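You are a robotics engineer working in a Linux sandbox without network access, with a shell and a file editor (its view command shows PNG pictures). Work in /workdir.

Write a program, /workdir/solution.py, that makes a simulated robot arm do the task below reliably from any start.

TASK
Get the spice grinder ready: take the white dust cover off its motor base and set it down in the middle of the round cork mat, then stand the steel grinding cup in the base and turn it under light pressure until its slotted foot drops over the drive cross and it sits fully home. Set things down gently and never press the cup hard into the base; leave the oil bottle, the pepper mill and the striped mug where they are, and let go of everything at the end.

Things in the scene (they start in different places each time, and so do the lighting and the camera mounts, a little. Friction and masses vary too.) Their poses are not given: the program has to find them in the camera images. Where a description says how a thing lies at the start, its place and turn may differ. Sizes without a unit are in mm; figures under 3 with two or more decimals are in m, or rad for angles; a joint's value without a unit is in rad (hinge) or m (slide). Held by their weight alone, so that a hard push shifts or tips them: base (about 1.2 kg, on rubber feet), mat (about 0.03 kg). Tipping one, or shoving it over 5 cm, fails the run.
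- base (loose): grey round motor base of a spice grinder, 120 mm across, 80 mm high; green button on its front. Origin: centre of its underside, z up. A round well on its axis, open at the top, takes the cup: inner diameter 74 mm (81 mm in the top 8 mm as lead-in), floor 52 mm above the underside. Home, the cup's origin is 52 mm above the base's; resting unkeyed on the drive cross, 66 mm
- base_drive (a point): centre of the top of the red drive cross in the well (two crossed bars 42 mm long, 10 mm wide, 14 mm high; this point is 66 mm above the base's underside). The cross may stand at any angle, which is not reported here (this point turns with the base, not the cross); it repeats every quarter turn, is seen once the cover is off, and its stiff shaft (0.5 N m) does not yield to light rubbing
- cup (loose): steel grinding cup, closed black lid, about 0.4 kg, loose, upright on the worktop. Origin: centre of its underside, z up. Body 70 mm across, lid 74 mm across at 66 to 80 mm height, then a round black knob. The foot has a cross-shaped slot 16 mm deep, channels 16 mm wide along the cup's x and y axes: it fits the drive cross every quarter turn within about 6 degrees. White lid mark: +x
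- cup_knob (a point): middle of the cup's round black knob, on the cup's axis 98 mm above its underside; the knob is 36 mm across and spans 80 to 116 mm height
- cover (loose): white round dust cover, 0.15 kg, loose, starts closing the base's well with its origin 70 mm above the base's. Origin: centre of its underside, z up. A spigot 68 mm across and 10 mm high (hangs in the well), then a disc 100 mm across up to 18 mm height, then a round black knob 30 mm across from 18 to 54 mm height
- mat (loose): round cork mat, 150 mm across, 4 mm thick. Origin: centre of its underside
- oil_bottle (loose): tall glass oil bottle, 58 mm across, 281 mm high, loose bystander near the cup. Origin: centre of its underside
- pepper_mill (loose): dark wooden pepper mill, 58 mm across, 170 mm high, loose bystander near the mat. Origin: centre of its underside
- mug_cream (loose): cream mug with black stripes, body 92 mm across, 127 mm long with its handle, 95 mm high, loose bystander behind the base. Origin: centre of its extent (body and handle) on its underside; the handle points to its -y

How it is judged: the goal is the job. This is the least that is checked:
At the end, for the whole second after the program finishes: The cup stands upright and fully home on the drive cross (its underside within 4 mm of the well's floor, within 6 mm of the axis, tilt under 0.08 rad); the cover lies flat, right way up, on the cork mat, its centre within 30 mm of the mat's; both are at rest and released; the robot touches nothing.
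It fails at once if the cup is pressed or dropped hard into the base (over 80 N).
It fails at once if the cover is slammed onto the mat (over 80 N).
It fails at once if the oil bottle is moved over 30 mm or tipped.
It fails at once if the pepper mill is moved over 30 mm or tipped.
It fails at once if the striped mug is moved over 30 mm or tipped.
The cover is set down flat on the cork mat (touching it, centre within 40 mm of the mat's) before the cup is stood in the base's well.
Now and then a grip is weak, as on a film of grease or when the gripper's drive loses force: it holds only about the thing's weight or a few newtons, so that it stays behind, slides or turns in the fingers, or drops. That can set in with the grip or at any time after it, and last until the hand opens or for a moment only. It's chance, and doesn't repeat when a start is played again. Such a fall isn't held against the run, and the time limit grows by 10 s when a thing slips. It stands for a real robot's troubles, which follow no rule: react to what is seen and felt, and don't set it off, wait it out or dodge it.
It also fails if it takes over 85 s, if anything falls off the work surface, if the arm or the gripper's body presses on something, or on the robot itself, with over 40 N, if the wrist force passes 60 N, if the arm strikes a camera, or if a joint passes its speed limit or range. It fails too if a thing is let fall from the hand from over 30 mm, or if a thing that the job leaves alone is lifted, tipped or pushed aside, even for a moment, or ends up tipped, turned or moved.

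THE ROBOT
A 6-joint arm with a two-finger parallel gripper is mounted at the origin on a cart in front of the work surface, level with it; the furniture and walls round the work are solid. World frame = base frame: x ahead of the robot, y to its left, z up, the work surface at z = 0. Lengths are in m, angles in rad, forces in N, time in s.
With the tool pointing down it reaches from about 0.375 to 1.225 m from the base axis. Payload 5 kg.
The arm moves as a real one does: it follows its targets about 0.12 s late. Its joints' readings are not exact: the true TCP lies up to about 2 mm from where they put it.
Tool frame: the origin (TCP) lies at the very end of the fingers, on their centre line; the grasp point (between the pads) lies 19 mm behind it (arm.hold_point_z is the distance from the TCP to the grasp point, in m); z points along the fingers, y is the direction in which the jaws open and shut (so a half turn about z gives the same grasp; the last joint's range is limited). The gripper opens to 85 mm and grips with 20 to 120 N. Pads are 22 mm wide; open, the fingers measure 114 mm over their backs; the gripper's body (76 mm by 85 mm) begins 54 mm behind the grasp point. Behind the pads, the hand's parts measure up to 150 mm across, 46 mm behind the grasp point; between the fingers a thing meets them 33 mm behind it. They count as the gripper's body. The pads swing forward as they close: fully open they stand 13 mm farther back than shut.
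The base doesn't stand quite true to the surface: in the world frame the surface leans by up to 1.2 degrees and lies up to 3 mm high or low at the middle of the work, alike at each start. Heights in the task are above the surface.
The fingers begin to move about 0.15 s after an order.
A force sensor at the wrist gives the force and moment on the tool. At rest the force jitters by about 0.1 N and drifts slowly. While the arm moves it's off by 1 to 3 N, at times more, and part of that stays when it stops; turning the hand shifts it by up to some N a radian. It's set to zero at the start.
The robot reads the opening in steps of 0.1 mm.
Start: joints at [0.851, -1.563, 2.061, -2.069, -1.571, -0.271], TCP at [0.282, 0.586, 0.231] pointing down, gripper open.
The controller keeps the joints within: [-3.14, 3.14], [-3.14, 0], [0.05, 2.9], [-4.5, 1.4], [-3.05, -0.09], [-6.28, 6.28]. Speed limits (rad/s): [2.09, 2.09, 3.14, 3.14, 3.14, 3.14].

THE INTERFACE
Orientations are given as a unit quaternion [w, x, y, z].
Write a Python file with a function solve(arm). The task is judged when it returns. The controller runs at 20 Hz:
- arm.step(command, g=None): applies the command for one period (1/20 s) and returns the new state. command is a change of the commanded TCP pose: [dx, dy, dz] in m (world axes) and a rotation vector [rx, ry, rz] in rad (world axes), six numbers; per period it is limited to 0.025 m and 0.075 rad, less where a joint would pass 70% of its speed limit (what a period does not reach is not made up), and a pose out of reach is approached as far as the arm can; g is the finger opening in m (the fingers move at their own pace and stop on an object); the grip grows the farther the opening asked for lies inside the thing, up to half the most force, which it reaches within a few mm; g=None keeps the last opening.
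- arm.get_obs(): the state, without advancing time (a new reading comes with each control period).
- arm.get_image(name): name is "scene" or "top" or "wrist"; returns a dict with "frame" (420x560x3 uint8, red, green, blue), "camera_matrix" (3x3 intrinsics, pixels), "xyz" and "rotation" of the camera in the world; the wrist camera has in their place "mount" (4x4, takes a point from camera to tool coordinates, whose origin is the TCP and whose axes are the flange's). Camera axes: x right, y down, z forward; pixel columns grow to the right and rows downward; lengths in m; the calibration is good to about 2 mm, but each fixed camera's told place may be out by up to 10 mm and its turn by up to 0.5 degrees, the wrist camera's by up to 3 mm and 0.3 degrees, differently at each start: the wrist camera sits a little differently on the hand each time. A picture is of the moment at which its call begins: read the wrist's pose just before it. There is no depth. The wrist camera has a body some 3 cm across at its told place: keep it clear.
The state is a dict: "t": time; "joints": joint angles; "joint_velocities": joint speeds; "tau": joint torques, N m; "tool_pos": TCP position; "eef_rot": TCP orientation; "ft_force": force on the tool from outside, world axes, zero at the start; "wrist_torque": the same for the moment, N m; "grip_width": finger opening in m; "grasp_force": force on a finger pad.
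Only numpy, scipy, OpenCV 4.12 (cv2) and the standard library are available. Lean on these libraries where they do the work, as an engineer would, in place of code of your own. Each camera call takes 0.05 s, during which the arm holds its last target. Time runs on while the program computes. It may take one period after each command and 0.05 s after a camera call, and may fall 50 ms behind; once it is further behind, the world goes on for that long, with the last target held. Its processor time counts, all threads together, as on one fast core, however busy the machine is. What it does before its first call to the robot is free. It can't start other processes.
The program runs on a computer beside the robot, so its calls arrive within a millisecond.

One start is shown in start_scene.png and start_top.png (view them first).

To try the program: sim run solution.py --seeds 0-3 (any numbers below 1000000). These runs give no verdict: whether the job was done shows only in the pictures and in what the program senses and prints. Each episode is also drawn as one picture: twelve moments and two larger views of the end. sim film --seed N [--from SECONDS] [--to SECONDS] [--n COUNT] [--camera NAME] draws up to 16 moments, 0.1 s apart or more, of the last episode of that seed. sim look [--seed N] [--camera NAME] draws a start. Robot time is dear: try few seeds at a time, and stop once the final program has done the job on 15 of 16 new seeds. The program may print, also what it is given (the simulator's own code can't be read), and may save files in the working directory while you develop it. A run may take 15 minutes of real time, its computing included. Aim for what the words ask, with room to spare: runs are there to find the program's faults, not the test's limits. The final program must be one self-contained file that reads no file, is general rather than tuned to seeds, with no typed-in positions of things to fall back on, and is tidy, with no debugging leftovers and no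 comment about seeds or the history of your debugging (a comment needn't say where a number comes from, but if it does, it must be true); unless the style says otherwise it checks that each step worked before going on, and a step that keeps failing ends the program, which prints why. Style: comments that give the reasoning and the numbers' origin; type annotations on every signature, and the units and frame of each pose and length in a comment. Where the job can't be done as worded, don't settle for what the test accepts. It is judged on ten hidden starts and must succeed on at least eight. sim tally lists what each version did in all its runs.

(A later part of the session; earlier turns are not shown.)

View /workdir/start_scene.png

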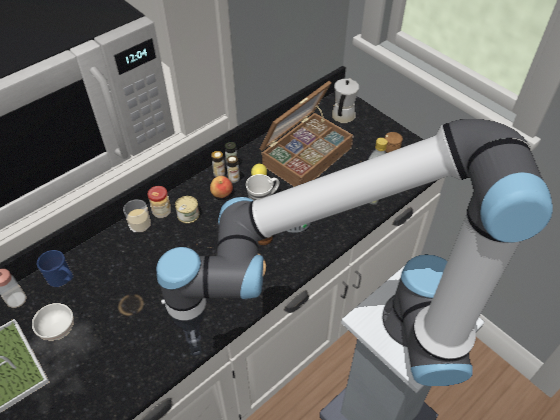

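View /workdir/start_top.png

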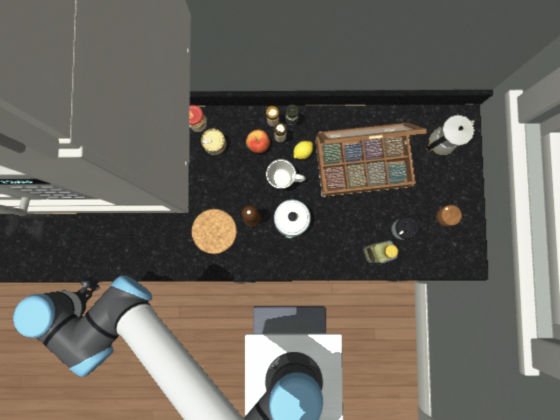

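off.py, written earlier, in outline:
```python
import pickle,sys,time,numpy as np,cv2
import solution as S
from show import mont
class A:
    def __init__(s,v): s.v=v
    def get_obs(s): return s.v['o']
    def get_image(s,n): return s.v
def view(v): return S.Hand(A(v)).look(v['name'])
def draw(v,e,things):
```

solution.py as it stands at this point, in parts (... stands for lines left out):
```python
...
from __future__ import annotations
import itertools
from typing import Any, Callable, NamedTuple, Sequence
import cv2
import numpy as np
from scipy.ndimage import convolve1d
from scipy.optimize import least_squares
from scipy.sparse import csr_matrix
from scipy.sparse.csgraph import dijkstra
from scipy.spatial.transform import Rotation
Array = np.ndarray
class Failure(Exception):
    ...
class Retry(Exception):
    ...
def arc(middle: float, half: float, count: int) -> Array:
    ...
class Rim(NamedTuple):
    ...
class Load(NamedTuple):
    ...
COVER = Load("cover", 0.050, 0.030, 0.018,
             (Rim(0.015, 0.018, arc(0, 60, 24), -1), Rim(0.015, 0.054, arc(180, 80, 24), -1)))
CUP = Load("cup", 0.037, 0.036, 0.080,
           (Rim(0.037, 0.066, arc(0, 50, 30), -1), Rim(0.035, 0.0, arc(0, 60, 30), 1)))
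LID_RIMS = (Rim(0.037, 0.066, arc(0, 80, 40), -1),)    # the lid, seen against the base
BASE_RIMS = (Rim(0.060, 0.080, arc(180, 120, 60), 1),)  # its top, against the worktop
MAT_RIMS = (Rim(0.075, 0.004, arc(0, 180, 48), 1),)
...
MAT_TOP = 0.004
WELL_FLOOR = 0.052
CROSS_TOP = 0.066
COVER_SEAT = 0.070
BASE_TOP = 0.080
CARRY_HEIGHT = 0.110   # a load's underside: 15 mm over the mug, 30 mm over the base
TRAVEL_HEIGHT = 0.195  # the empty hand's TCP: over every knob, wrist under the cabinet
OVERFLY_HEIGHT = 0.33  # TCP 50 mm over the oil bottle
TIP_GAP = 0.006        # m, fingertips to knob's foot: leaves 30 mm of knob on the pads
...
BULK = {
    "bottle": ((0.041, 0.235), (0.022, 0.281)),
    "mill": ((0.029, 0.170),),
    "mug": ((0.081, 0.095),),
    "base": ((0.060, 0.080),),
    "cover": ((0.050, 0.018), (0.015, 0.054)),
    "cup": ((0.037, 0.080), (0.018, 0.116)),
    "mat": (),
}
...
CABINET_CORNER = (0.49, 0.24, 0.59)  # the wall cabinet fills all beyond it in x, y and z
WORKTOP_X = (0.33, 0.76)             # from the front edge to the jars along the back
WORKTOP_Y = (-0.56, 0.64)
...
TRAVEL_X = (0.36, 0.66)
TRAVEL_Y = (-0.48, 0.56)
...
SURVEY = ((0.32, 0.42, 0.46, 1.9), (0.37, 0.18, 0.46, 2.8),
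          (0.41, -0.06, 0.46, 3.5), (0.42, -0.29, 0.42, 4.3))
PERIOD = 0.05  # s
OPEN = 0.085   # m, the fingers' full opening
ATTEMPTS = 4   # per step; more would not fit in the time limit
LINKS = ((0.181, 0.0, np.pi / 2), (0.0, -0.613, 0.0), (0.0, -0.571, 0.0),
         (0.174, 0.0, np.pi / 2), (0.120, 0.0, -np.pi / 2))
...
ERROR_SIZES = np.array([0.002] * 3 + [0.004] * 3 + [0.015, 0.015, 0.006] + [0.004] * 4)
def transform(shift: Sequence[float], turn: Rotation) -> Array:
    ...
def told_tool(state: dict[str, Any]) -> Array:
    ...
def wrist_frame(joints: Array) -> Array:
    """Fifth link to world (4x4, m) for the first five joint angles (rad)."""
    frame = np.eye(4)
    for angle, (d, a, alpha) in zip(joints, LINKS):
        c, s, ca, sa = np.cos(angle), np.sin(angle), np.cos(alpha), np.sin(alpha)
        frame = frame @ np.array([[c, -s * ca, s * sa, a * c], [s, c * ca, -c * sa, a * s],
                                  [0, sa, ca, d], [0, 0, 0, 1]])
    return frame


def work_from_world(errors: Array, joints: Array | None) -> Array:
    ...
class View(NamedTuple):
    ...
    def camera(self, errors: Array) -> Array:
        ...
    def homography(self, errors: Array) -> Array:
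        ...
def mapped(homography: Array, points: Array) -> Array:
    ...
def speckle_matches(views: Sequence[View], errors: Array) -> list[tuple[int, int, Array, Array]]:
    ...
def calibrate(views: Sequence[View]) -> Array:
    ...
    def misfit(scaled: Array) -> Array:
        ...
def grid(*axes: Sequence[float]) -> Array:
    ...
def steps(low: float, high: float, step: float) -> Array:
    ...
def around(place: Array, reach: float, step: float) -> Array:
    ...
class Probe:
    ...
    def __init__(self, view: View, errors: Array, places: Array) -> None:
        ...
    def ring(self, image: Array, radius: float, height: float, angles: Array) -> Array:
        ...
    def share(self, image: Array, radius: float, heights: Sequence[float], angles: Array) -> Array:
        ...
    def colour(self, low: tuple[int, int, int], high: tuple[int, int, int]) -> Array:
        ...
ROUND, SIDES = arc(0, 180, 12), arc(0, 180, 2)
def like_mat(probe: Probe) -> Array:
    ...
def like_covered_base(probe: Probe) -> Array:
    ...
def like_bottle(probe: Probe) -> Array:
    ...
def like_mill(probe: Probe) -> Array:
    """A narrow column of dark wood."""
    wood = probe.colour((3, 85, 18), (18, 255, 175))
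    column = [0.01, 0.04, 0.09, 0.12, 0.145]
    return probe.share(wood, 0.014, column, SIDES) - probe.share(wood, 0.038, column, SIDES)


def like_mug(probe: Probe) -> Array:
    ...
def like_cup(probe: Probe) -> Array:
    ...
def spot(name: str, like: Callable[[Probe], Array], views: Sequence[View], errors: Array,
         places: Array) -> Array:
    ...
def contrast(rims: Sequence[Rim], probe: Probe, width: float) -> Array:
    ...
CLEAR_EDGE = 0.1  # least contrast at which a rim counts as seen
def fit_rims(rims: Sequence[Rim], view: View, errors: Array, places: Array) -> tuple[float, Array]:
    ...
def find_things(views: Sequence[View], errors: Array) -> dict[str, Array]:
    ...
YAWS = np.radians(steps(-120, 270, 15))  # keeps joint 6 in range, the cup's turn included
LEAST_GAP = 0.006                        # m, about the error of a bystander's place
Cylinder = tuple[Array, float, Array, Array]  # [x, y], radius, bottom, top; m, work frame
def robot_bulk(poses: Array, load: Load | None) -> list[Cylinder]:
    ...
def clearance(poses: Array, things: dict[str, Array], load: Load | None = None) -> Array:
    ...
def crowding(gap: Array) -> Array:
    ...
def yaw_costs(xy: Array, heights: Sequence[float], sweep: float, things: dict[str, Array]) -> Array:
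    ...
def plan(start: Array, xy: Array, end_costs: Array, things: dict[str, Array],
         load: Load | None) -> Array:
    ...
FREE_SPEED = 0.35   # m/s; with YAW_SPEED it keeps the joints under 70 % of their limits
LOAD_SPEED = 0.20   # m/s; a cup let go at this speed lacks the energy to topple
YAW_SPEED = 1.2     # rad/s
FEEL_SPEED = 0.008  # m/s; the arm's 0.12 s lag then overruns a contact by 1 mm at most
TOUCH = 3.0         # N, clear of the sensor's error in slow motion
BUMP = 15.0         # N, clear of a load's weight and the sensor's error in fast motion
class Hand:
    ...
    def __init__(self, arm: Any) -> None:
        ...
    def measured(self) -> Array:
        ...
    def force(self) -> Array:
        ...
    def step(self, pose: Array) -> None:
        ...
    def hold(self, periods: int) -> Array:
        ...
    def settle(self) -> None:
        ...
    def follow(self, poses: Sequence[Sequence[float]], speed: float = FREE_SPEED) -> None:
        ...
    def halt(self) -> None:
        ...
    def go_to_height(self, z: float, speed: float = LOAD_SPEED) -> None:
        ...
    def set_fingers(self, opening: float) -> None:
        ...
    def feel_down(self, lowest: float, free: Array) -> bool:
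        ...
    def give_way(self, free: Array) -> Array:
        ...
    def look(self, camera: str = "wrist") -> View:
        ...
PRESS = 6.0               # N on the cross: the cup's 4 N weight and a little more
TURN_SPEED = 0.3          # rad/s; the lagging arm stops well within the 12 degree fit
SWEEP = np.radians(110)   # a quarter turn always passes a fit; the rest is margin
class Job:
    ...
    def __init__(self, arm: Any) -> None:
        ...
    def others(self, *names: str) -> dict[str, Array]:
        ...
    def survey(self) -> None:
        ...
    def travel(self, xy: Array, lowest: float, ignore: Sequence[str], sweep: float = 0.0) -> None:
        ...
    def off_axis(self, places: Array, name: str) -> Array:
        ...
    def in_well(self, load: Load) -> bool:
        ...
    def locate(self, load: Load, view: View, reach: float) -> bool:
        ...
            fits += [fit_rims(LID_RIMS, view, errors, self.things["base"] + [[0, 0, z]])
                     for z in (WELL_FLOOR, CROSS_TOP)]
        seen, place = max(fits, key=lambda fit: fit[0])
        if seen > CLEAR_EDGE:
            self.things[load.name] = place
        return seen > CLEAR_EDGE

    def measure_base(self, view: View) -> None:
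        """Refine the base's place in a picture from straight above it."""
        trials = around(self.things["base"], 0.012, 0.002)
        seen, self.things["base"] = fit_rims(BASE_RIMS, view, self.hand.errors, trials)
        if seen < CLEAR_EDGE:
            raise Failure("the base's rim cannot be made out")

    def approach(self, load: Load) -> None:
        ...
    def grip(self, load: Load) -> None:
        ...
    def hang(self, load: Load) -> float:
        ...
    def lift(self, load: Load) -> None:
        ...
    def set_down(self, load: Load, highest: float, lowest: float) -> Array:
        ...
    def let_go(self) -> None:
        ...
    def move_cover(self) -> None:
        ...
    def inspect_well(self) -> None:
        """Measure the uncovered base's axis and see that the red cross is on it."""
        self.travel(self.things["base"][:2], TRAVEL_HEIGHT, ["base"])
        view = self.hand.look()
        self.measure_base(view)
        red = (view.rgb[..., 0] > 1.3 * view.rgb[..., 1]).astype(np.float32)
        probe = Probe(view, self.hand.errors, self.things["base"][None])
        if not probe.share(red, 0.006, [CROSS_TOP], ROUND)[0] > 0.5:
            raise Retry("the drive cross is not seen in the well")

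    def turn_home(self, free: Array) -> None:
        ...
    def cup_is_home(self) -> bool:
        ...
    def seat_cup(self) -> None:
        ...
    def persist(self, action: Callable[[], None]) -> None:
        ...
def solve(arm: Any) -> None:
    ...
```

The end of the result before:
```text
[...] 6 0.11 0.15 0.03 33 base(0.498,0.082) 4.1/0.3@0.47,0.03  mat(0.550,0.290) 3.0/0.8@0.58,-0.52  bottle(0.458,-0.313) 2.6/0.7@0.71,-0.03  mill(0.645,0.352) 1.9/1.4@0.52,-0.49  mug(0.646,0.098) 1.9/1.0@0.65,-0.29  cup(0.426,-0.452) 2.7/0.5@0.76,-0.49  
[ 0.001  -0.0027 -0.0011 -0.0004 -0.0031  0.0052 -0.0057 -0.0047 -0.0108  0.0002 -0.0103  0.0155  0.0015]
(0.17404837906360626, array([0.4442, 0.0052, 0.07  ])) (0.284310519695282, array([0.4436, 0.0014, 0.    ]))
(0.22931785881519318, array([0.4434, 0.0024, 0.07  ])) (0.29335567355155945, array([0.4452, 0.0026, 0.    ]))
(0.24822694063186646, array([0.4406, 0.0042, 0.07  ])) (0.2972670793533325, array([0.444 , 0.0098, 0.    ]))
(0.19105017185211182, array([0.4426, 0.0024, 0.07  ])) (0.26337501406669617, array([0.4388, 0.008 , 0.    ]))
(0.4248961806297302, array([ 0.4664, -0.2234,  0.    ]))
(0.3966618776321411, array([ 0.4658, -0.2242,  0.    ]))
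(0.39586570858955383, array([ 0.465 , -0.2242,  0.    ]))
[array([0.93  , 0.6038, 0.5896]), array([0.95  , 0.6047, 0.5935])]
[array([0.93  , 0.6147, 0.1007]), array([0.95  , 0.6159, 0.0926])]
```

```bash
cd /workdir; python3 - <<'E'
s=open('solution.py').read()
s=s.replace('''    frame = np.eye(4)
    for angle''','''    frame = np.diag([-1.0, -1.0, 1.0, 1.0])  # the table's base frame faces backward
    for angle''')
s=s.replace('''    column = [0.01, 0.04, 0.09, 0.12, 0.145]
    return probe.share(wood, 0.014, column, SIDES) - probe.share(wood, 0.038, column, SIDES)
''','''    foot, head = [0.0, 0.03, 0.06], [0.10, 0.125, 0.15]  # both must show: a squat jar has one
    return (probe.share(wood, 0.013, foot, SIDES) * probe.share(wood, 0.013, head, SIDES)
            - probe.share(wood, 0.034, foot + head, SIDES))
''')
open('solution.py','w').write(s)
E
python3 off.py
cat > rec.py <<'E'


_solve = solve
def solve(arm):
    import pickle, os, traceback
    V=[];L=[];EV=[]
    class P:
        hold_point_z=arm.hold_point_z
        def get_obs(s): s.o=arm.get_obs(); return s.o
        def step(s,c,g=None):
            o=arm.step(c,g); L.append(dict(o,cmd=np.array(c),g=g)); return o
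        def get_image(s,n):
            im=arm.get_image(n); V.append(dict(im,o=s.o,name=n,tag='')); return im
    J=[]
    def wrap(n):
        f=getattr(Job,n)
        def g(self,*a):
            J[:]=[self]; t0=self.hand.state['t']
            r=f(self,*a)
            x=r if n in('hang','set_down') else ((r,self.things[a[0].name].round(4)) if n=='locate' else self.things['base'].round(4) if n=='measure_base' else (self.hand.state['grip_width'],round(self.hand.state['grasp_force'])) if n=='grip' else '')
            EV.append('%5.2f-%5.2f %s %s %s'%(t0,self.hand.state['t'],n,self.hand.measured().round(4),x)); return r
        g.__name__=n; setattr(Job,n,g)
    for n in ('survey','travel','locate','measure_base','grip','hang','lift','set_down','let_go','turn_home'): wrap(n)
    try: _solve(P())
    except Exception: print(traceback.format_exc()[-900:])
    finally:
        i=0
        while os.path.exists(f'd/r{i}.pkl'): i+=1
        pickle.dump((V,L,EV,J[0].things,J[0].hand.errors),open(f'd/r{i}.pkl','wb'));print('saved r%d'%i)
E
cat > go.sh <<'E'
cat solution.py rec.py > dev.py; for s in "$@"; do sim run dev.py --seeds $s | grep -v "^1 run"; done
E
cat > ev.py <<'E'
from off import *
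for a in sys.argv[1:]:
    V,L,EV,th,e=pickle.load(open(f'd/r{a}.pkl','rb'));print('\n'.join(EV));print(e*1e3)
    mont([v['frame'] for v in V[7:]][:20],4)
E
sh go.sh 2; python3 ev.py 0
```

View /workdir/m.png

```text
0 0.12 0.19 0.04 18 base(0.544,0.050) 1.8/0.4@0.73,0.07  mat(0.484,-0.235) 2.1/0.9@0.68,-0.15  bottle(0.411,0.415) 2.9/0.7@0.73,-0.02  mill(0.560,-0.332) 1.8/1.0@0.46,-0.14  mug(0.678,0.091) 1.7/1.4@0.68,-0.31  cup(0.534,0.410) 1.2/0.5@0.59,0.00  
1 0.12 0.15 0.02 19 base(0.544,0.030) 2.8/0.4@0.71,0.05  mat(0.416,-0.304) 3.2/0.8@0.68,-0.14  bottle(0.511,0.507) 2.4/0.7@0.73,-0.03  mill(0.507,-0.210) 3.0/0.6@0.54,-0.51  mug(0.699,0.045) 1.3/1.2@0.73,-0.12  cup(0.435,0.406) 2.7/0.4@0.76,-0.50  
2 0.10 0.16 0.02 11 base(0.450,0.001) 3.9/0.4@0.63,0.02  mat(0.449,0.244) 4.1/0.7@0.76,-0.06  bottle(0.519,-0.332) 1.9/0.7@0.74,-0.03  mill(0.494,0.377) 3.0/0.5@0.71,-0.16  mug(0.609,0.013) 3.3/0.9@0.59,-0.40  cup(0.474,-0.224) 2.9/0.4@0.62,0.09  
3 0.12 0.16 0.03 12 base(0.570,0.004) 2.5/0.3@0.61,-0.03  mat(0.446,-0.242) 2.6/0.7@0.43,-0.19  bottle(0.457,0.312) 2.7/0.7@0.72,-0.03  mill(0.492,-0.119) 3.6/0.8@0.70,-0.16  mug(0.741,0.031) 2.3/1.3@0.66,-0.31  cup(0.564,0.232) 1.8/0.4@0.61,-0.04  
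4 0.10 0.16 0.02 24 base(0.528,-0.002) 2.6/0.4@0.58,-0.02  mat(0.463,-0.255) 2.5/0.7@0.68,-0.14  bottle(0.519,0.133) 2.5/0.7@0.74,-0.03  mill(0.506,-0.128) 2.8/0.5@0.71,-0.17  mug(0.682,0.060) 1.1/0.9@0.70,-0.32  cup(0.572,0.252) 1.0/0.3@0.60,0.05  
5 0.11 0.15 0.02 30 base(0.502,0.011) 3.0/0.5@0.68,0.02  mat(0.424,0.285) 4.0/0.7@0.54,-0.52  bottle(0.480,-0.274) 2.6/0.7@0.73,-0.03  mill(0.501,0.175) 4.2/0.6@0.70,-0.16  mug(0.639,0.022) 2.7/1.6@0.68,-0.31  cup(0.408,-0.380) 2.0/0.3@0.67,-0.03  
6 0.10 0.16 0.03 33 base(0.509,0.084) 3.1/0.3@0.53,0.15  mat(0.562,0.290) 2.3/0.9@0.76,-0.07  bottle(0.465,-0.322) 2.5/0.7@0.71,-0.03  mill(0.663,0.352) 2.0/0.7@0.52,-0.49  mug(0.654,0.097) 2.0/1.1@0.67,-0.31  cup(0.431,-0.456) 2.2/0.4@0.71,-0.33  
[ 0.0008 -0.003  -0.0014 -0.0007 -0.0022  0.0027 -0.0062 -0.0038 -0.0002 -0.0004  0.0025 -0.0074 -0.0036]
(0.18758688867092133, array([0.4456, 0.0038, 0.07  ])) (0.2945029139518738, array([0.445 , 0.0002, 0.    ]))
(0.22844748198986053, array([0.4448, 0.0008, 0.07  ])) (0.3068474531173706, array([0.4464, 0.0012, 0.    ]))
(0.2430684119462967, array([0.4426, 0.0024, 0.07  ])) (0.31064340472221375, array([0.4454, 0.0076, 0.    ]))
(0.2263079434633255, array([0.4436, 0.005 , 0.07  ])) (0.27711009979248047, array([0.44  , 0.0034, 0.    ]))
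(0.42508137226104736, array([ 0.4672, -0.2256,  0.    ]))
(0.39511972665786743, array([ 0.4668, -0.2264,  0.    ]))
(0.40851613879203796, array([ 0.466 , -0.2262,  0.    ]))
[array([0.93  , 0.6038, 0.5896]), array([0.95  , 0.6047, 0.5935])]
[array([0.93  , 0.6147, 0.1007]), array([0.95  , 0.6159, 0.0926])]
seed 2: ran (38.89 s, 0.29 s of it while the program computed)
  peaks (forces smoothed over 0.04 s; joint_speed as a share of its limit): {'wrist_N': 16.75, 'joint_speed': 0.64}
  printed:
    Done: the cover is on the mat and the cup is home.
    saved r0
seed 2 drawn, picture: /workdir/pics/film_10_2.png
 0.00- 8.24 survey [4.4700e-01 1.0000e-03 1.9510e-01 3.1416e+00] 
 8.24- 8.64 travel [4.4700e-01 1.0000e-03 1.9500e-01 3.1416e+00] 
 8.64- 8.64 locate [4.4700e-01 1.0000e-03 1.9500e-01 3.1416e+00] (True, array([0.4462, 0.001 , 0.07  ]))
10.19-10.19 hang [4.4640e-01 9.0000e-04 9.4200e-02 3.1416e+00] 0.021000000000000005
 8.64-10.19 grip [4.4640e-01 9.0000e-04 9.4200e-02 3.1416e+00] (0.028565, 59)
11.04-11.04 hang [ 4.4610e-01  1.0000e-03  1.3390e-01 -3.1416e+00] 0.024
10.19-11.04 lift [ 4.4610e-01  1.0000e-03  1.3390e-01 -3.1416e+00] 
11.04-13.04 travel [ 0.4457  0.2444  0.1339 -2.88  ] 
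13.04-13.04 hang [ 0.4457  0.2444  0.1339 -2.88  ] 0.024
13.04-15.49 set_down [ 0.446   0.2445  0.0274 -2.8798] [-0.33853611  0.42991668 -1.86463961]
15.49-17.34 let_go [ 0.4458  0.2444  0.195  -2.8798] 
17.34-17.34 locate [ 0.4458  0.2444  0.195  -2.8798] (True, array([0.4449, 0.2462, 0.004 ]))
17.34-18.69 travel [ 4.4700e-01  1.0000e-03  1.9500e-01 -2.8799e+00] 
18.69-18.69 measure_base [ 4.4700e-01  1.0000e-03  1.9500e-01 -2.8799e+00] [4.444e-01 4.000e-04 0.000e+00]
18.69-20.44 travel [ 0.471  -0.2269  0.195   2.6181] 
20.44-20.44 locate [ 0.471  -0.2269  0.195   2.6181] (True, array([ 0.4684, -0.227 ,  0.    ]))
21.99-21.99 hang [ 0.4686 -0.2272  0.0862  2.6179] 0.0855
20.44-21.99 grip [ 0.4686 -0.2272  0.0862  2.6179] (0.03451, 60)
23.19-23.19 hang [ 0.4683 -0.2268  0.1957  2.618 ] 0.08600000000000001
21.99-23.19 lift [ 0.4683 -0.2268  0.1957  2.618 ] 
23.19-24.99 travel [4.4420e-01 4.0000e-04 1.9580e-01 2.6181e+00] 
24.99-24.99 hang [4.4420e-01 4.0000e-04 1.9580e-01 2.6181e+00] 0.08600000000000001
24.99-27.19 set_down [4.445e-01 4.000e-04 1.585e-01 2.618e+00] [-0.02479412  0.17659149 -3.26532142]
27.19-27.19 hang [4.445e-01 4.000e-04 1.585e-01 2.618e+00] 0.08650000000000001
29.59-29.59 hang [4.446e-01 5.000e-04 1.530e-01 2.468e+00] 0.08650000000000001
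36.19-36.19 hang [4.445e-01 7.000e-04 1.391e-01 1.313e+00] 0.08600000000000001
27.19-36.19 turn_home [4.445e-01 7.000e-04 1.391e-01 1.313e+00] 
36.19-37.54 let_go [4.444e-01 7.000e-04 1.950e-01 1.313e+00] 
37.54-37.54 locate [4.444e-01 7.000e-04 1.950e-01 1.313e+00] (True, array([0.4446, 0.0006, 0.052 ]))
[ 0.9196 -3.4676 -0.7222 -0.7225 -2.3381  2.6502 -6.2334 -3.4795  0.4716  1.4913 -1.7456 -4.9594 -3.5829]
```

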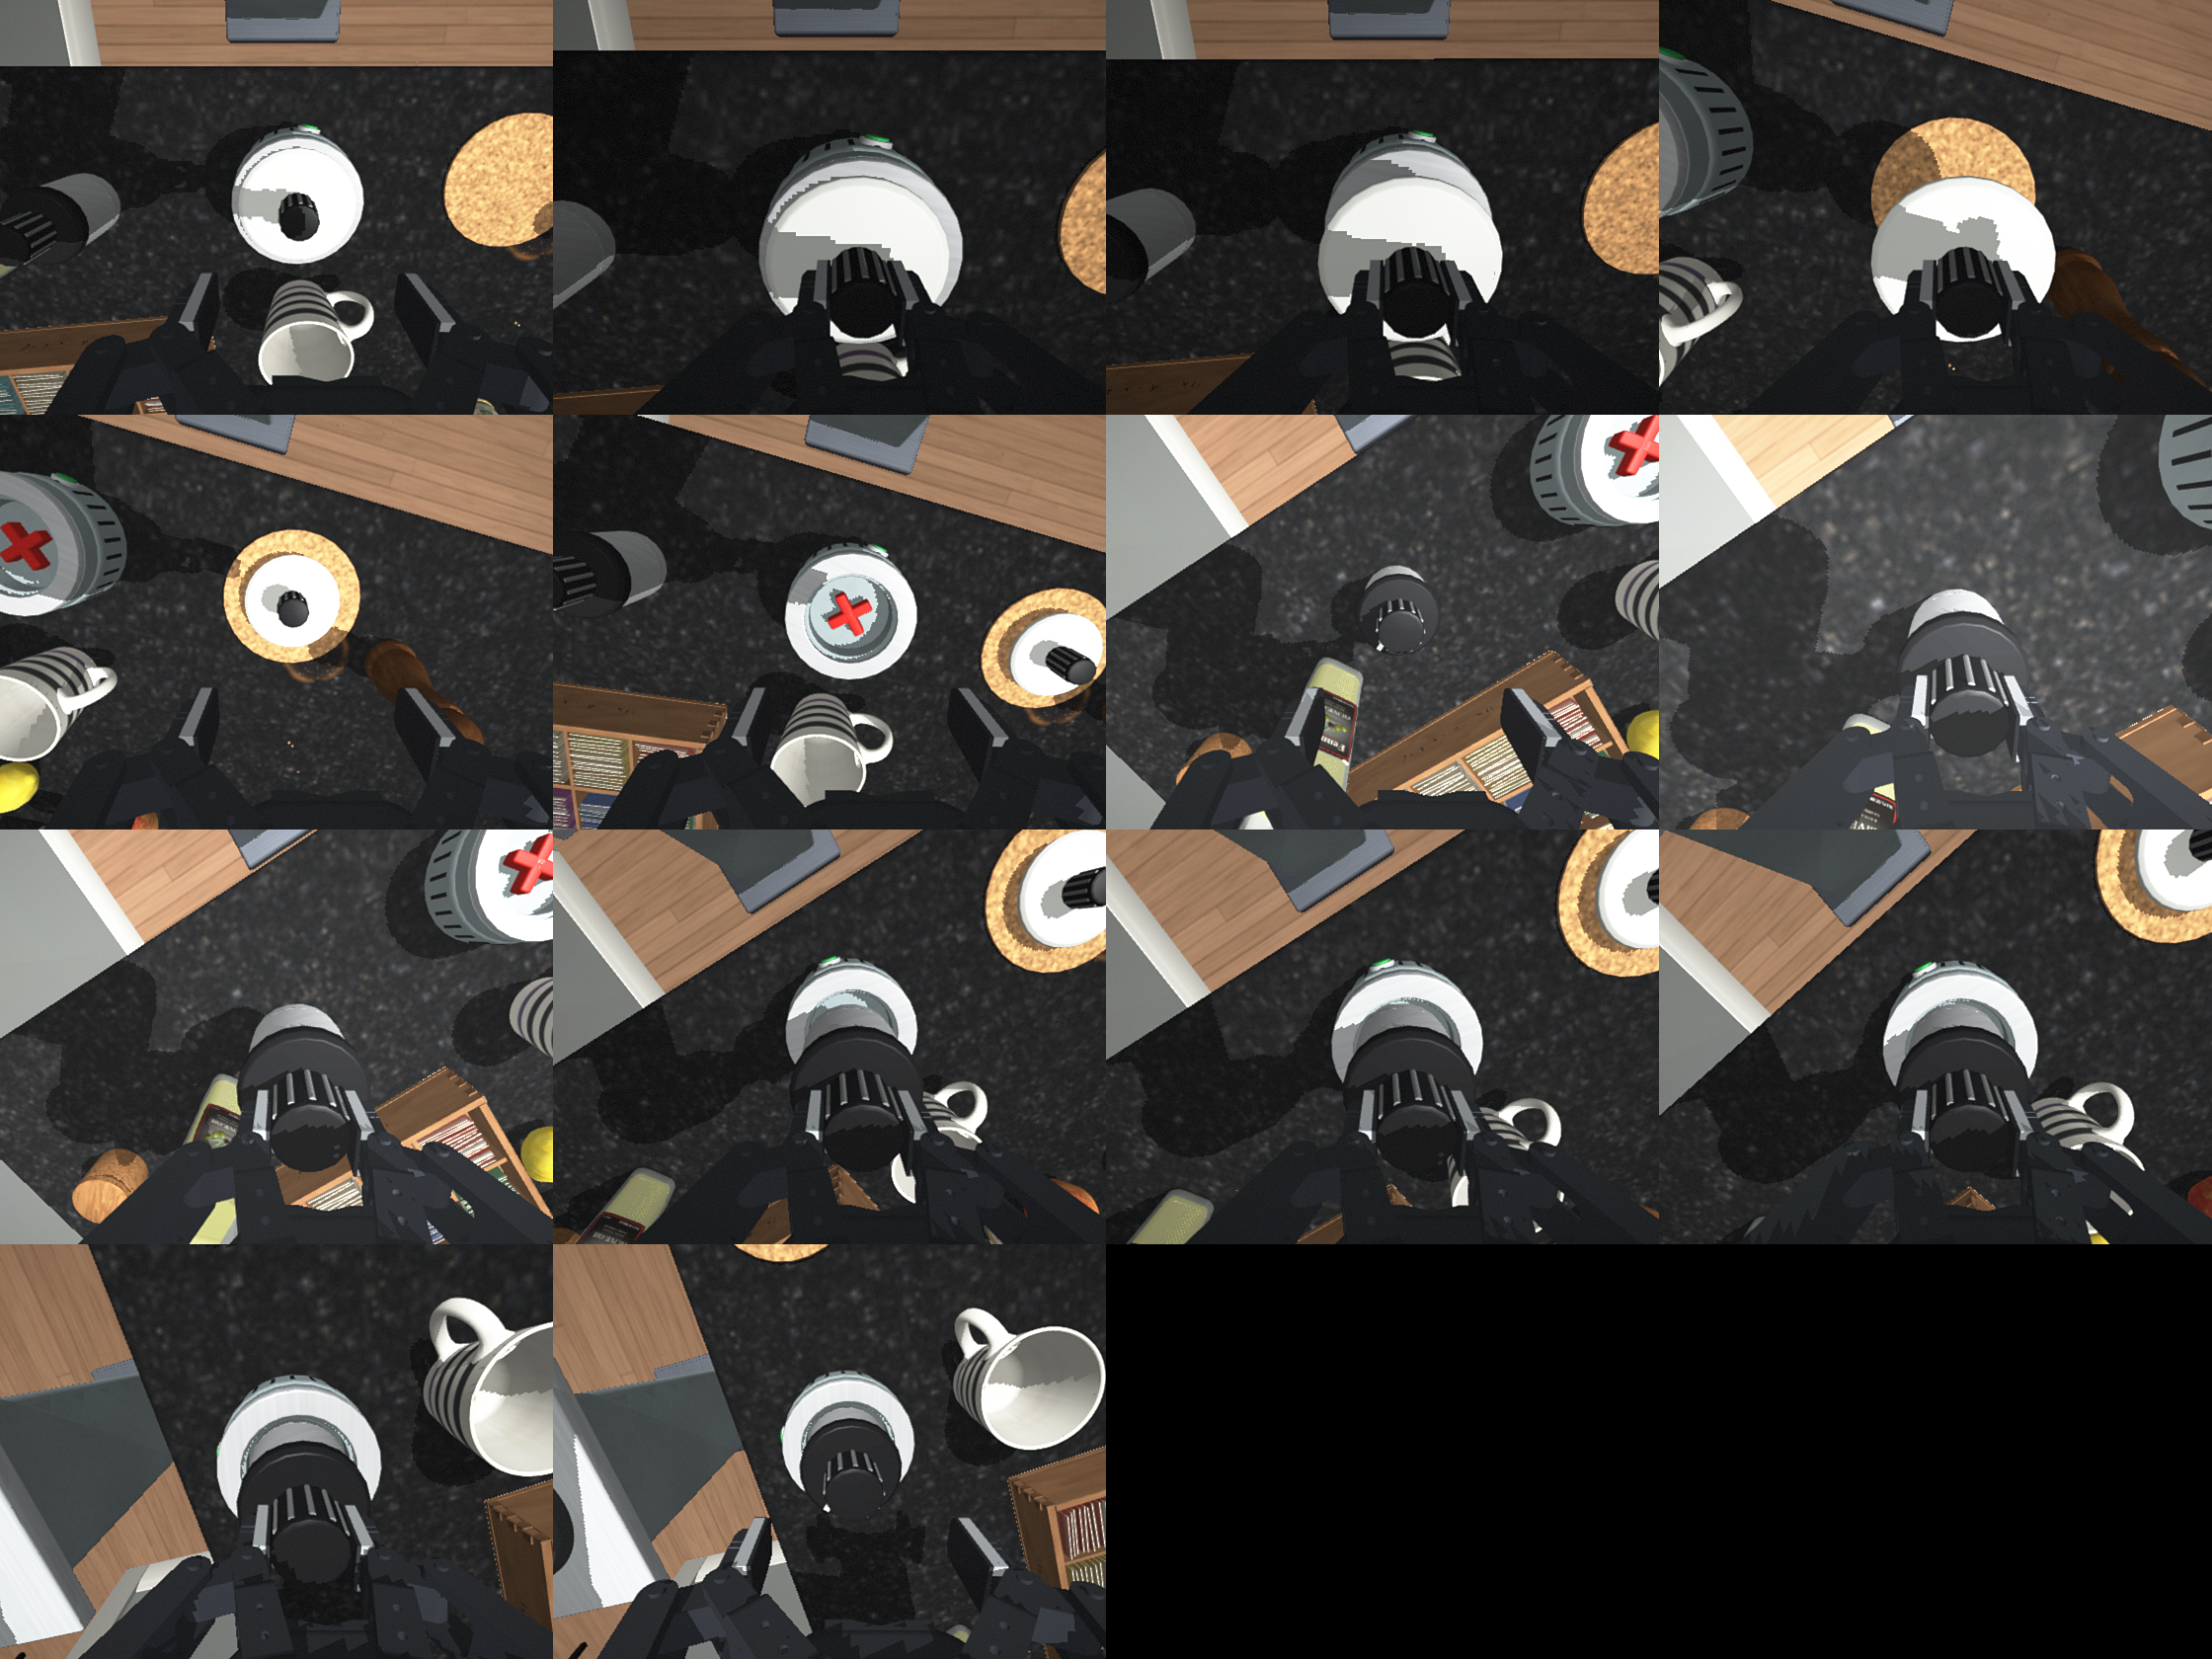

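```bash
cd /workdir; cat > rad.py <<'E'
from off import *
from scipy.optimize import least_squares
V,L,EV,th,e=pickle.load(open('d/r0.pkl','rb'))
R=pickle.load(open(f'd/c0.pkl','rb'))[0]
def fit(v,p,r,h,ang,sg,w=.004):
    rs=S.steps(r-w,r+w,.0001);P=S.Probe(v,e,np.array([p]))
    pr=np.array([P.ring(v.grey,x-.0006,h,ang)[:,0]-P.ring(v.grey,x+.0006,h,ang)[:,0] for x in rs.tolist()])*sg
    m=rs[np.nan_to_num(pr).argmax(0)];t=v.camera(e)[:2,3]-p[:2];a=ang+np.arctan2(t[1],t[0])
    f=least_squares(lambda x:(x[0]*np.cos(a)+x[1]*np.sin(a)+x[2]-m)/.0003,[0,0,r],loss='cauchy',x_scale=.001)
    return (np.r_[p[:2]+f.x[:2],f.x[2],np.median(m)]*1e3).round(1)
b=np.array([.4442,.0028,0])
for v in [view(x) for x in R if x['tag']=='cover']+[view(V[7])]:
    print('base',fit(v,b,.058,.08,S.arc(180,130,90),1),'knobf',fit(v,b,.016,.088,S.arc(0,70,30),-1),'knobt',fit(v,b,.016,.124,S.arc(180,80,30),-1))
v=view(V[12]);print('open',fit(v,b,.058,.08,S.arc(180,130,90),1),fit(v,b,.0405,.08,S.arc(180,180,90),-1))
c=np.array([.4682,-.227,0])
for v in [view(x) for x in R if x['tag']=='cup']+[view(V[i]) for i in (13,14,4,5)]:
    print('cup',fit(v,c,.037,.066,S.arc(0,50,40),-1),fit(v,c,.035,0,S.arc(0,60,40),1))
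W=[view(x) for x in V[:7]];print(margins(W,e,S.find_things(W,e)))
mont([draw(w,e,S.find_things(W,e)) for w in W]+[cv2.resize(V[12]['frame'][120:285,190:410],(560,420),interpolation=cv2.INTER_CUBIC)],4)
for o in L:
    if 9.5<o['t']<10.3 or 15<o['t']<16.3 or 26.9<o['t']<27.5 or 29.3<o['t']<30.5 or 33<o['t']<34.7 or 35.8<o['t']<36.6: print('%.2f'%o['t'],(o['tool_pos']*1e3).round(2),'%.3f'%o['joints'][5],o['ft_force'].round(1),o['wrist_torque'].round(2),'%.4f %.0f'%(o['grip_width'],o['grasp_force']))
E
python3 rad.py
```

View /workdir/m.png

```text
base [445.4   3.4  56.8  57. ] knobf [445.2   3.9  14.9  14.4] knobt [445.8   1.9  14.2  13.1]
base [445.4   3.3  56.8  56.2] knobf [444.6   2.1  14.6  14.8] knobt [445.8   2.6  13.7  12.6]
base [445.5   3.4  56.9  56.8] knobf [445.7   0.6  15.3  13.3] knobt [445.8   2.4  14.1  15. ]
base [445.3   3.5  56.9  57.5] knobf [446.6   2.6  14.5  12.8] knobt [445.3   2.6  14.2  15.1]
base [445.3   3.4  56.9  57.5] knobf [446.7   2.8  14.6  12.6] knobt [445.    2.5  14.5  15. ]
open [445.2   3.4  57.   57.6] [445.5   3.6  40.5  40.5]
cup [ 467.8 -226.7   36.5   36.8] [ 468.1 -226.7   34.5   34.6]
cup [ 468.1 -227.4   36.9   36.7] [ 468.3 -227.4   34.8   34.5]
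cup [ 467.8 -227.3   36.6   36.3] [ 467.6 -227.    34.3   34. ]
cup [ 468.  -226.8   36.7   37. ] [ 468.4 -227.    34.8   34.6]
cup [ 468.3 -227.    36.6   36.5] [ 468.6 -227.1   34.7   34.4]
cup [ 467.3 -226.9   36.3   37. ] [ 467.4 -226.4   33.9   34.7]
cup [ 467.4 -226.9   36.2   36.4] [ 467.9 -226.    34.8   34.1]
base(0.447,0.001) 3.3/0.4@0.63,0.04  mat(0.446,0.244) 4.1/0.6@0.44,0.30  bottle(0.528,-0.342) 2.4/0.7@0.74,-0.03  mill(0.495,0.379) 3.8/0.5@0.71,-0.16  mug(0.609,0.019) 2.5/1.3@0.65,-0.27  cup(0.471,-0.227) 2.6/0.4@0.64,-0.49  
9.54 [444.35   2.5   93.55] -3.544 [-0.1 -0.1 -1.4] [-0.01 -0.02  0.01] 0.0560 0
9.59 [444.37   2.49  92.11] -3.544 [-0.4 -0.1 -0.5] [-0.01 -0.01  0.  ] 0.0560 0
9.64 [444.46   2.43  91.53] -3.544 [ 0.1 -0.   0.2] [-0.01 -0.02  0.  ] 0.0560 0
9.69 [444.53   2.4   91.26] -3.544 [-0.1  0.3  0.1] [-0.01 -0.02  0.  ] 0.0560 0
9.74 [444.57   2.38  91.17] -3.544 [0.  0.2 0.1] [-0.02 -0.02 -0.01] 0.0560 0
9.79 [444.6    2.37  91.12] -3.544 [-0.2  0.3  0.4] [-0.01 -0.03 -0.  ] 0.0560 0
9.84 [444.61   2.37  91.12] -3.544 [-0.3  0.2  0.3] [-0.01 -0.02  0.01] 0.0560 0
9.89 [444.62   2.36  91.1 ] -3.544 [-0.2  0.4  0.1] [-0.01 -0.02  0.01] 0.0560 0
9.94 [444.67   2.35  91.13] -3.544 [-0.3  0.1  0.3] [-0.   -0.01 -0.  ] 0.0560 0
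9.99 [444.63   2.35  91.12] -3.544 [-0.2  0.4  0.1] [-0.02 -0.03  0.01] 0.0502 0
10.04 [444.63   2.37  91.11] -3.544 [-0.3  0.4  0.2] [-0.02 -0.02  0.01] 0.0428 0
10.09 [444.64   2.36  91.11] -3.544 [-0.2  0.2  0.2] [-0.01 -0.02  0.  ] 0.0352 0
10.14 [444.71   2.33  91.19] -3.544 [-4.3  0.2 13.1] [0.1  1.14 0.01] 0.0286 60
10.19 [444.86   2.28  91.34] -3.544 [-1.3  0.3  5. ] [0.06 0.24 0.02] 0.0286 59
10.29 [444.88   2.26  91.35] -3.544 [-0.8  0.3  3.7] [0.03 0.14 0.01] 0.0286 59
15.04 [443.14 244.86  29.53] -3.256 [-0.5  0.2 -1.7] [-0.02 -0.02  0.01] 0.0286 59
15.09 [443.1  244.87  29.12] -3.256 [-0.9  0.7 -1.8] [-0.   -0.03  0.01] 0.0286 59
15.14 [443.12 244.87  28.73] -3.256 [-0.3  0.5 -1.7] [-0.02 -0.03  0.  ] 0.0286 59
15.19 [443.09 244.85  28.3 ] -3.256 [-0.5  0.6 -2. ] [ 0.   -0.03  0.01] 0.0286 59
15.24 [443.09 244.87  27.92] -3.256 [-0.6  0.4 -1.8] [-0.02 -0.02  0.01] 0.0286 59
15.29 [443.11 244.87  27.53] -3.256 [-0.5  0.2 -1.6] [-0.01 -0.02  0.  ] 0.0286 59
15.34 [443.08 244.88  27.12] -3.256 [-0.3  0.5 -1.7] [-0.01 -0.03  0.01] 0.0286 59
15.39 [443.11 244.87  26.72] -3.256 [-0.4  0.3 -1.6] [-0.01 -0.01  0.  ] 0.0286 59
15.44 [443.13 244.86  26.35] -3.256 [-4.  -1.1 11.5] [-0.29  1.1   0.02] 0.0286 61
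15.49 [443.44 244.94  26.27] -3.256 [-7.2 -1.2 20. ] [-0.34  1.94  0.02] 0.0286 61
15.54 [443.54 244.95  26.35] -3.256 [-2.9 -0.1  8.7] [-0.07  0.7   0.02] 0.0286 61
15.59 [443.48 244.91  26.41] -3.256 [0.6 0.7 1.2] [ 0.11 -0.24 -0.01] 0.0286 60
15.64 [443.4  244.9   26.44] -3.256 [0.4 0.6 0.9] [ 0.07 -0.21 -0.01] 0.0286 60
15.69 [443.22 244.86  26.37] -3.256 [-0.3  0.5  0.4] [-0.01  0.    0.  ] 0.0344 0
15.74 [443.2  244.87  26.38] -3.256 [-0.3  0.4  0.4] [-0.02 -0.02  0.  ] 0.0418 0
15.79 [443.17 244.86  26.37] -3.256 [-0.4  0.3  0.4] [-0.01 -0.02  0.  ] 0.0492 0
15.84 [443.15 244.86  26.37] -3.256 [-0.3  0.3  0.4] [-0.01 -0.02  0.01] 0.0554 0
15.89 [443.19 244.86  26.39] -3.256 [-0.4  0.3  0.3] [-0.01 -0.02  0.  ] 0.0560 0
15.94 [443.16 244.85  26.36] -3.256 [-0.3  0.4  0.3] [-0.01 -0.02  0.01] 0.0560 0
15.99 [443.17 244.86  26.39] -3.256 [-0.4  0.3  0.2] [-0.01 -0.02  0.  ] 0.0560 0
16.04 [443.12 244.84  26.5 ] -3.256 [-0.4  0.3 -0. ] [-0.03 -0.03  0.01] 0.0560 0
16.09 [443.1  244.82  27.15] -3.256 [-0.4  0.8 -0.4] [-0.01 -0.03  0.  ] 0.0560 0
16.14 [443.04 244.76  28.91] -3.256 [-1.   0.4 -1. ] [-0.02 -0.01  0.  ] 0.0619 0
16.19 [442.97 244.72  32.38] -3.256 [-0.1  0.3 -1.6] [-0.02 -0.01 -0.01] 0.0689 0
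16.24 [442.99 244.67  37.87] -3.256 [ 0.2 -0.2 -1. ] [-0.02 -0.01  0.  ] 0.0757 0
16.29 [443.13 244.65  45.23] -3.256 [ 0.3  0.6 -0.9] [-0.02 -0.02  0.01] 0.0822 0
26.94 [442.89   1.45 157.07] -3.024 [-0.5 -0.  -3.4] [-0.01 -0.03  0.  ] 0.0345 60
26.99 [442.88   1.47 156.66] -3.024 [-0.6  0.4 -3.3] [-0.01 -0.03  0.01] 0.0345 60
27.04 [442.9    1.44 156.29] -3.024 [-0.3  0.2 -3.2] [-0.01 -0.03 -0.01] 0.0345 60
27.09 [442.9    1.46 155.88] -3.024 [-0.2  0.3 -0.5] [0.   0.02 0.  ] 0.0345 60
27.14 [443.07   1.39 155.67] -3.024 [-0.4  0.8  2.4] [ 0.06  0.17 -0.01] 0.0345 61
27.19 [443.22   1.32 155.48] -3.024 [-0.3  0.8  4.7] [ 0.11  0.29 -0.02] 0.0345 61
27.29 [443.21   1.36 155.64] -3.024 [-0.6  0.8  2.1] [ 0.09  0.25 -0.01] 0.0345 61
27.34 [443.18   1.35 155.7 ] -3.019 [-0.6  0.4  1.3] [-0.03  0.14  0.01] 0.0345 60
27.39 [443.18   1.35 155.76] -3.009 [-0.3  0.1  0.5] [-0.18 -0.03  0.02] 0.0345 60
27.44 [443.17   1.34 155.76] -2.997 [ 0.1 -0.3  0.1] [-0.22 -0.19  0.03] 0.0345 60
27.49 [443.17   1.35 155.75] -2.983 [ 1.  -0.3 -0.1] [-0.24 -0.18  0.03] 0.0345 60
29.34 [442.92   1.56 150.6 ] -2.874 [ 1.   1.2 -2.8] [ 0.38 -0.37 -0.01] 0.0345 60
29.39 [442.93   1.56 150.19] -2.874 [ 1.   1.1 -2.8] [ 0.39 -0.39 -0.01] 0.0345 60
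29.44 [443.04   1.53 149.93] -2.874 [-0.6  1.1  5.4] [ 0.34  0.12 -0.01] 0.0345 61
29.49 [443.29   1.37 149.86] -2.874 [-1.7  1.1  9.1] [0.35 0.59 0.01] 0.0345 61
29.54 [443.35   1.37 149.95] -2.874 [-1.9  1.3  6.3] [0.33 0.59 0.01] 0.0345 61
29.59 [443.24   1.44 149.99] -2.874 [-1.4  0.9  4. ] [0.3  0.38 0.01] 0.0345 61
29.69 [443.14   1.52 150.02] -2.873 [-1.   0.9  2.3] [0.25 0.2  0.02] 0.0345 61
29.74 [443.14   1.54 150.01] -2.869 [-0.8  1.1  1.9] [0.27 0.07 0.03] 0.0345 61
29.79 [443.16   1.55 150.04] -2.859 [-0.7  0.6  1.5] [0.21 0.06 0.03] 0.0345 60
29.84 [443.13   1.54 150.03] -2.846 [-0.8  0.5  1.2] [0.19 0.04 0.02] 0.0345 60
29.89 [443.13   1.54 150.01] -2.833 [-1.   0.3  1.6] [0.17 0.04 0.03] 0.0345 60
29.94 [443.16   1.52 150.02] -2.818 [-0.5  0.2  1.4] [ 0.25 -0.07  0.04] 0.0345 61
29.99 [443.17   1.53 150.01] -2.804 [0.2 0.3 1.7] [ 0.34 -0.19  0.04] 0.0345 60
30.04 [443.19   1.57 150.01] -2.789 [0.6 0.9 1.6] [ 0.44 -0.32  0.05] 0.0345 60
30.09 [443.24   1.56 150.03] -2.774 [0.9 1.2 1.2] [ 0.54 -0.42  0.05] 0.0345 60
30.14 [443.26   1.55 150.01] -2.759 [0.9 2.2 2. ] [ 0.63 -0.52  0.06] 0.0345 60
30.19 [443.27   1.58 150.  ] -2.744 [1.1 2.2 1.5] [ 0.72 -0.61  0.05] 0.0345 61
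30.24 [443.31   1.59 150.01] -2.729 [1.8 2.6 2. ] [ 0.82 -0.67  0.06] 0.0345 61
30.29 [443.31   1.61 150.  ] -2.714 [2.1 2.8 1.7] [ 0.87 -0.74  0.06] 0.0345 61
30.34 [443.34   1.6  150.01] -2.699 [2.1 2.6 2.3] [ 0.92 -0.81  0.07] 0.0345 61
30.39 [443.36   1.61 150.  ] -2.684 [2.2 2.8 1.9] [ 0.97 -0.86  0.07] 0.0345 61
30.44 [443.37   1.6  150.  ] -2.669 [2.4 2.6 1.9] [ 1.02 -0.9   0.05] 0.0345 61
30.49 [443.39   1.6  150.02] -2.654 [2.3 2.7 2.2] [ 1.03 -0.92  0.06] 0.0345 61
33.04 [443.14   1.48 149.88] -1.889 [-1.1 -0.2  3. ] [-0.02  0.37  0.03] 0.0345 61
33.09 [443.14   1.48 149.86] -1.874 [-1.6 -0.   2.4] [-0.07  0.44  0.04] 0.0345 61
33.14 [443.12   1.5  149.84] -1.859 [-1.2 -0.7  2. ] [-0.1   0.47  0.03] 0.0345 61
33.19 [443.1    1.48 149.83] -1.844 [-1.  -0.8  2. ] [-0.11  0.53  0.03] 0.0345 61
33.24 [443.08   1.49 149.81] -1.829 [-1.4 -1.   2. ] [-0.12  0.56  0.03] 0.0345 61
33.29 [443.05   1.49 149.79] -1.814 [-1.5 -0.5  1.7] [-0.12  0.58  0.04] 0.0345 61
33.34 [443.03   1.51 149.76] -1.799 [-1.1  0.   1.8] [-0.11  0.53  0.04] 0.0345 61
33.39 [443.04   1.51 149.72] -1.784 [-1.3 -0.3  1.1] [-0.11  0.49  0.03] 0.0345 60
33.44 [443.01   1.52 149.68] -1.769 [-0.5 -0.4  0.4] [-0.1   0.31  0.03] 0.0345 60
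33.49 [442.99   1.54 149.63] -1.754 [-0.5 -0.4 -0.7] [-0.08  0.2   0.01] 0.0345 60
33.54 [442.91   1.62 149.52] -1.739 [-0.5  0.4 -3.1] [ 0.04 -0.06  0.  ] 0.0345 60
33.59 [442.84   1.65 149.4 ] -1.729 [-0.3  0.2 -3.5] [-0.01 -0.03 -0.  ] 0.0345 60
33.64 [442.85   1.63 149.35] -1.724 [-0.   0.4 -3.1] [-0.01 -0.05 -0.  ] 0.0345 60
33.69 [442.84   1.64 149.25] -1.721 [-0.2 -0.1 -3.2] [ 0.01 -0.05 -0.01] 0.0345 60
33.74 [442.82   1.65 149.15] -1.720 [-0.3 -0.2 -3.1] [ 0.01 -0.06 -0.  ] 0.0345 60
33.79 [442.84   1.63 149.09] -1.719 [-0.   0.  -2.9] [ 0.02 -0.05  0.  ] 0.0345 60
33.84 [442.84   1.65 149.01] -1.719 [-0.1 -0.1 -3.2] [ 0.02 -0.06 -0.  ] 0.0345 60
33.89 [442.83   1.66 148.91] -1.719 [-0.1 -0.2 -2.9] [ 0.02 -0.05 -0.01] 0.0345 60
33.94 [442.87   1.65 148.86] -1.719 [ 0.2 -0.3 -3.3] [ 0.02 -0.06 -0.01] 0.0345 60
33.99 [442.82   1.66 148.72] -1.719 [ 0.2 -0.2 -3.2] [ 0.03 -0.06 -0.01] 0.0345 60
34.04 [442.84   1.65 148.64] -1.719 [ 0.3  0.  -3.1] [ 0.02 -0.05 -0.  ] 0.0345 60
34.09 [442.82   1.66 148.55] -1.719 [ 0.3  0.  -3.1] [ 0.03 -0.06 -0.01] 0.0345 60
34.14 [442.85   1.65 148.47] -1.719 [ 0.2  0.  -3.1] [ 0.03 -0.06 -0.  ] 0.0345 60
34.19 [442.82   1.68 148.36] -1.719 [ 0.3 -0.  -3.1] [ 0.04 -0.07  0.  ] 0.0345 60
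34.24 [442.83   1.65 148.28] -1.719 [ 0.4 -0.2 -3.2] [ 0.03 -0.07 -0.  ] 0.0345 60
34.29 [442.83   1.66 148.2 ] -1.719 [ 0.3 -0.1 -3.1] [ 0.04 -0.06 -0.01] 0.0345 60
34.34 [442.84   1.65 148.13] -1.719 [ 0.1  0.  -3.1] [ 0.04 -0.07  0.01] 0.0345 60
34.39 [442.82   1.66 148.02] -1.719 [ 0.1  0.1 -3.3] [ 0.05 -0.08  0.  ] 0.0345 60
34.44 [442.84   1.64 147.95] -1.719 [ 0.1  0.1 -3.2] [ 0.04 -0.07  0.01] 0.0345 60
34.49 [442.86   1.65 147.89] -1.719 [ 0.3  0.1 -3.2] [ 0.03 -0.06 -0.  ] 0.0345 60
34.54 [442.83   1.67 147.66] -1.719 [ 0.1  0.2 -3.2] [ 0.04 -0.07  0.  ] 0.0345 60
34.59 [442.83   1.66 147.38] -1.719 [ 0.1  0.5 -3.4] [ 0.03 -0.07 -0.  ] 0.0345 60
34.64 [442.85   1.66 147.03] -1.719 [ 0.1  0.  -3.3] [ 0.05 -0.08  0.  ] 0.0345 60
34.69 [442.84   1.67 146.67] -1.719 [ 0.2  0.3 -3.7] [ 0.07 -0.09 -0.  ] 0.0345 60
35.84 [442.83   1.75 137.52] -1.719 [ 0.9  0.8 -3. ] [ 0.25 -0.25 -0.  ] 0.0345 60
35.89 [442.83   1.76 137.13] -1.719 [ 1.   0.8 -3.1] [ 0.25 -0.25 -0.01] 0.0345 60
35.94 [442.84   1.76 136.74] -1.719 [ 0.8  0.8 -3.3] [ 0.26 -0.26 -0.  ] 0.0345 60
35.99 [442.82   1.77 136.32] -1.719 [ 1.1  0.8 -2.9] [ 0.26 -0.26 -0.01] 0.0345 60
36.04 [442.96   1.75 136.06] -1.719 [-0.7  2.8  5.7] [ 0.74  0.23 -0.03] 0.0345 61
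36.09 [443.17   1.66 135.95] -1.719 [-3.3  3.5 11.3] [ 1.    1.06 -0.03] 0.0345 62
36.14 [443.26   1.66 136.06] -1.719 [-1.8  2.5  5.8] [ 0.69  0.54 -0.03] 0.0345 61
36.19 [443.15   1.74 136.08] -1.718 [0.3 1.5 1.4] [ 0.36 -0.17 -0.02] 0.0345 60
36.29 [443.08   1.77 136.11] -1.718 [ 1.   0.8 -0.5] [ 0.2  -0.42  0.02] 0.0345 60
36.34 [443.05   1.77 136.1 ] -1.718 [ 1.   0.9 -0.5] [ 0.2  -0.41  0.02] 0.0345 60
36.39 [443.05   1.79 136.11] -1.718 [ 1.1  1.  -0.7] [ 0.2  -0.42  0.03] 0.0345 60
36.44 [442.95   1.78 136.03] -1.718 [-0.4 -0.1  0.1] [-0.01 -0.02 -0.01] 0.0405 0
36.49 [442.98   1.77 136.07] -1.718 [-0.3  0.   0.1] [-0.02 -0.02  0.01] 0.0477 0
36.54 [442.97   1.76 136.06] -1.718 [-0.2 -0.1  0.3] [-0.01 -0.02 -0.  ] 0.0548 0
36.59 [442.98   1.75 136.07] -1.718 [0.1 0.  0.1] [-0.01 -0.02 -0.  ] 0.0560 0
```

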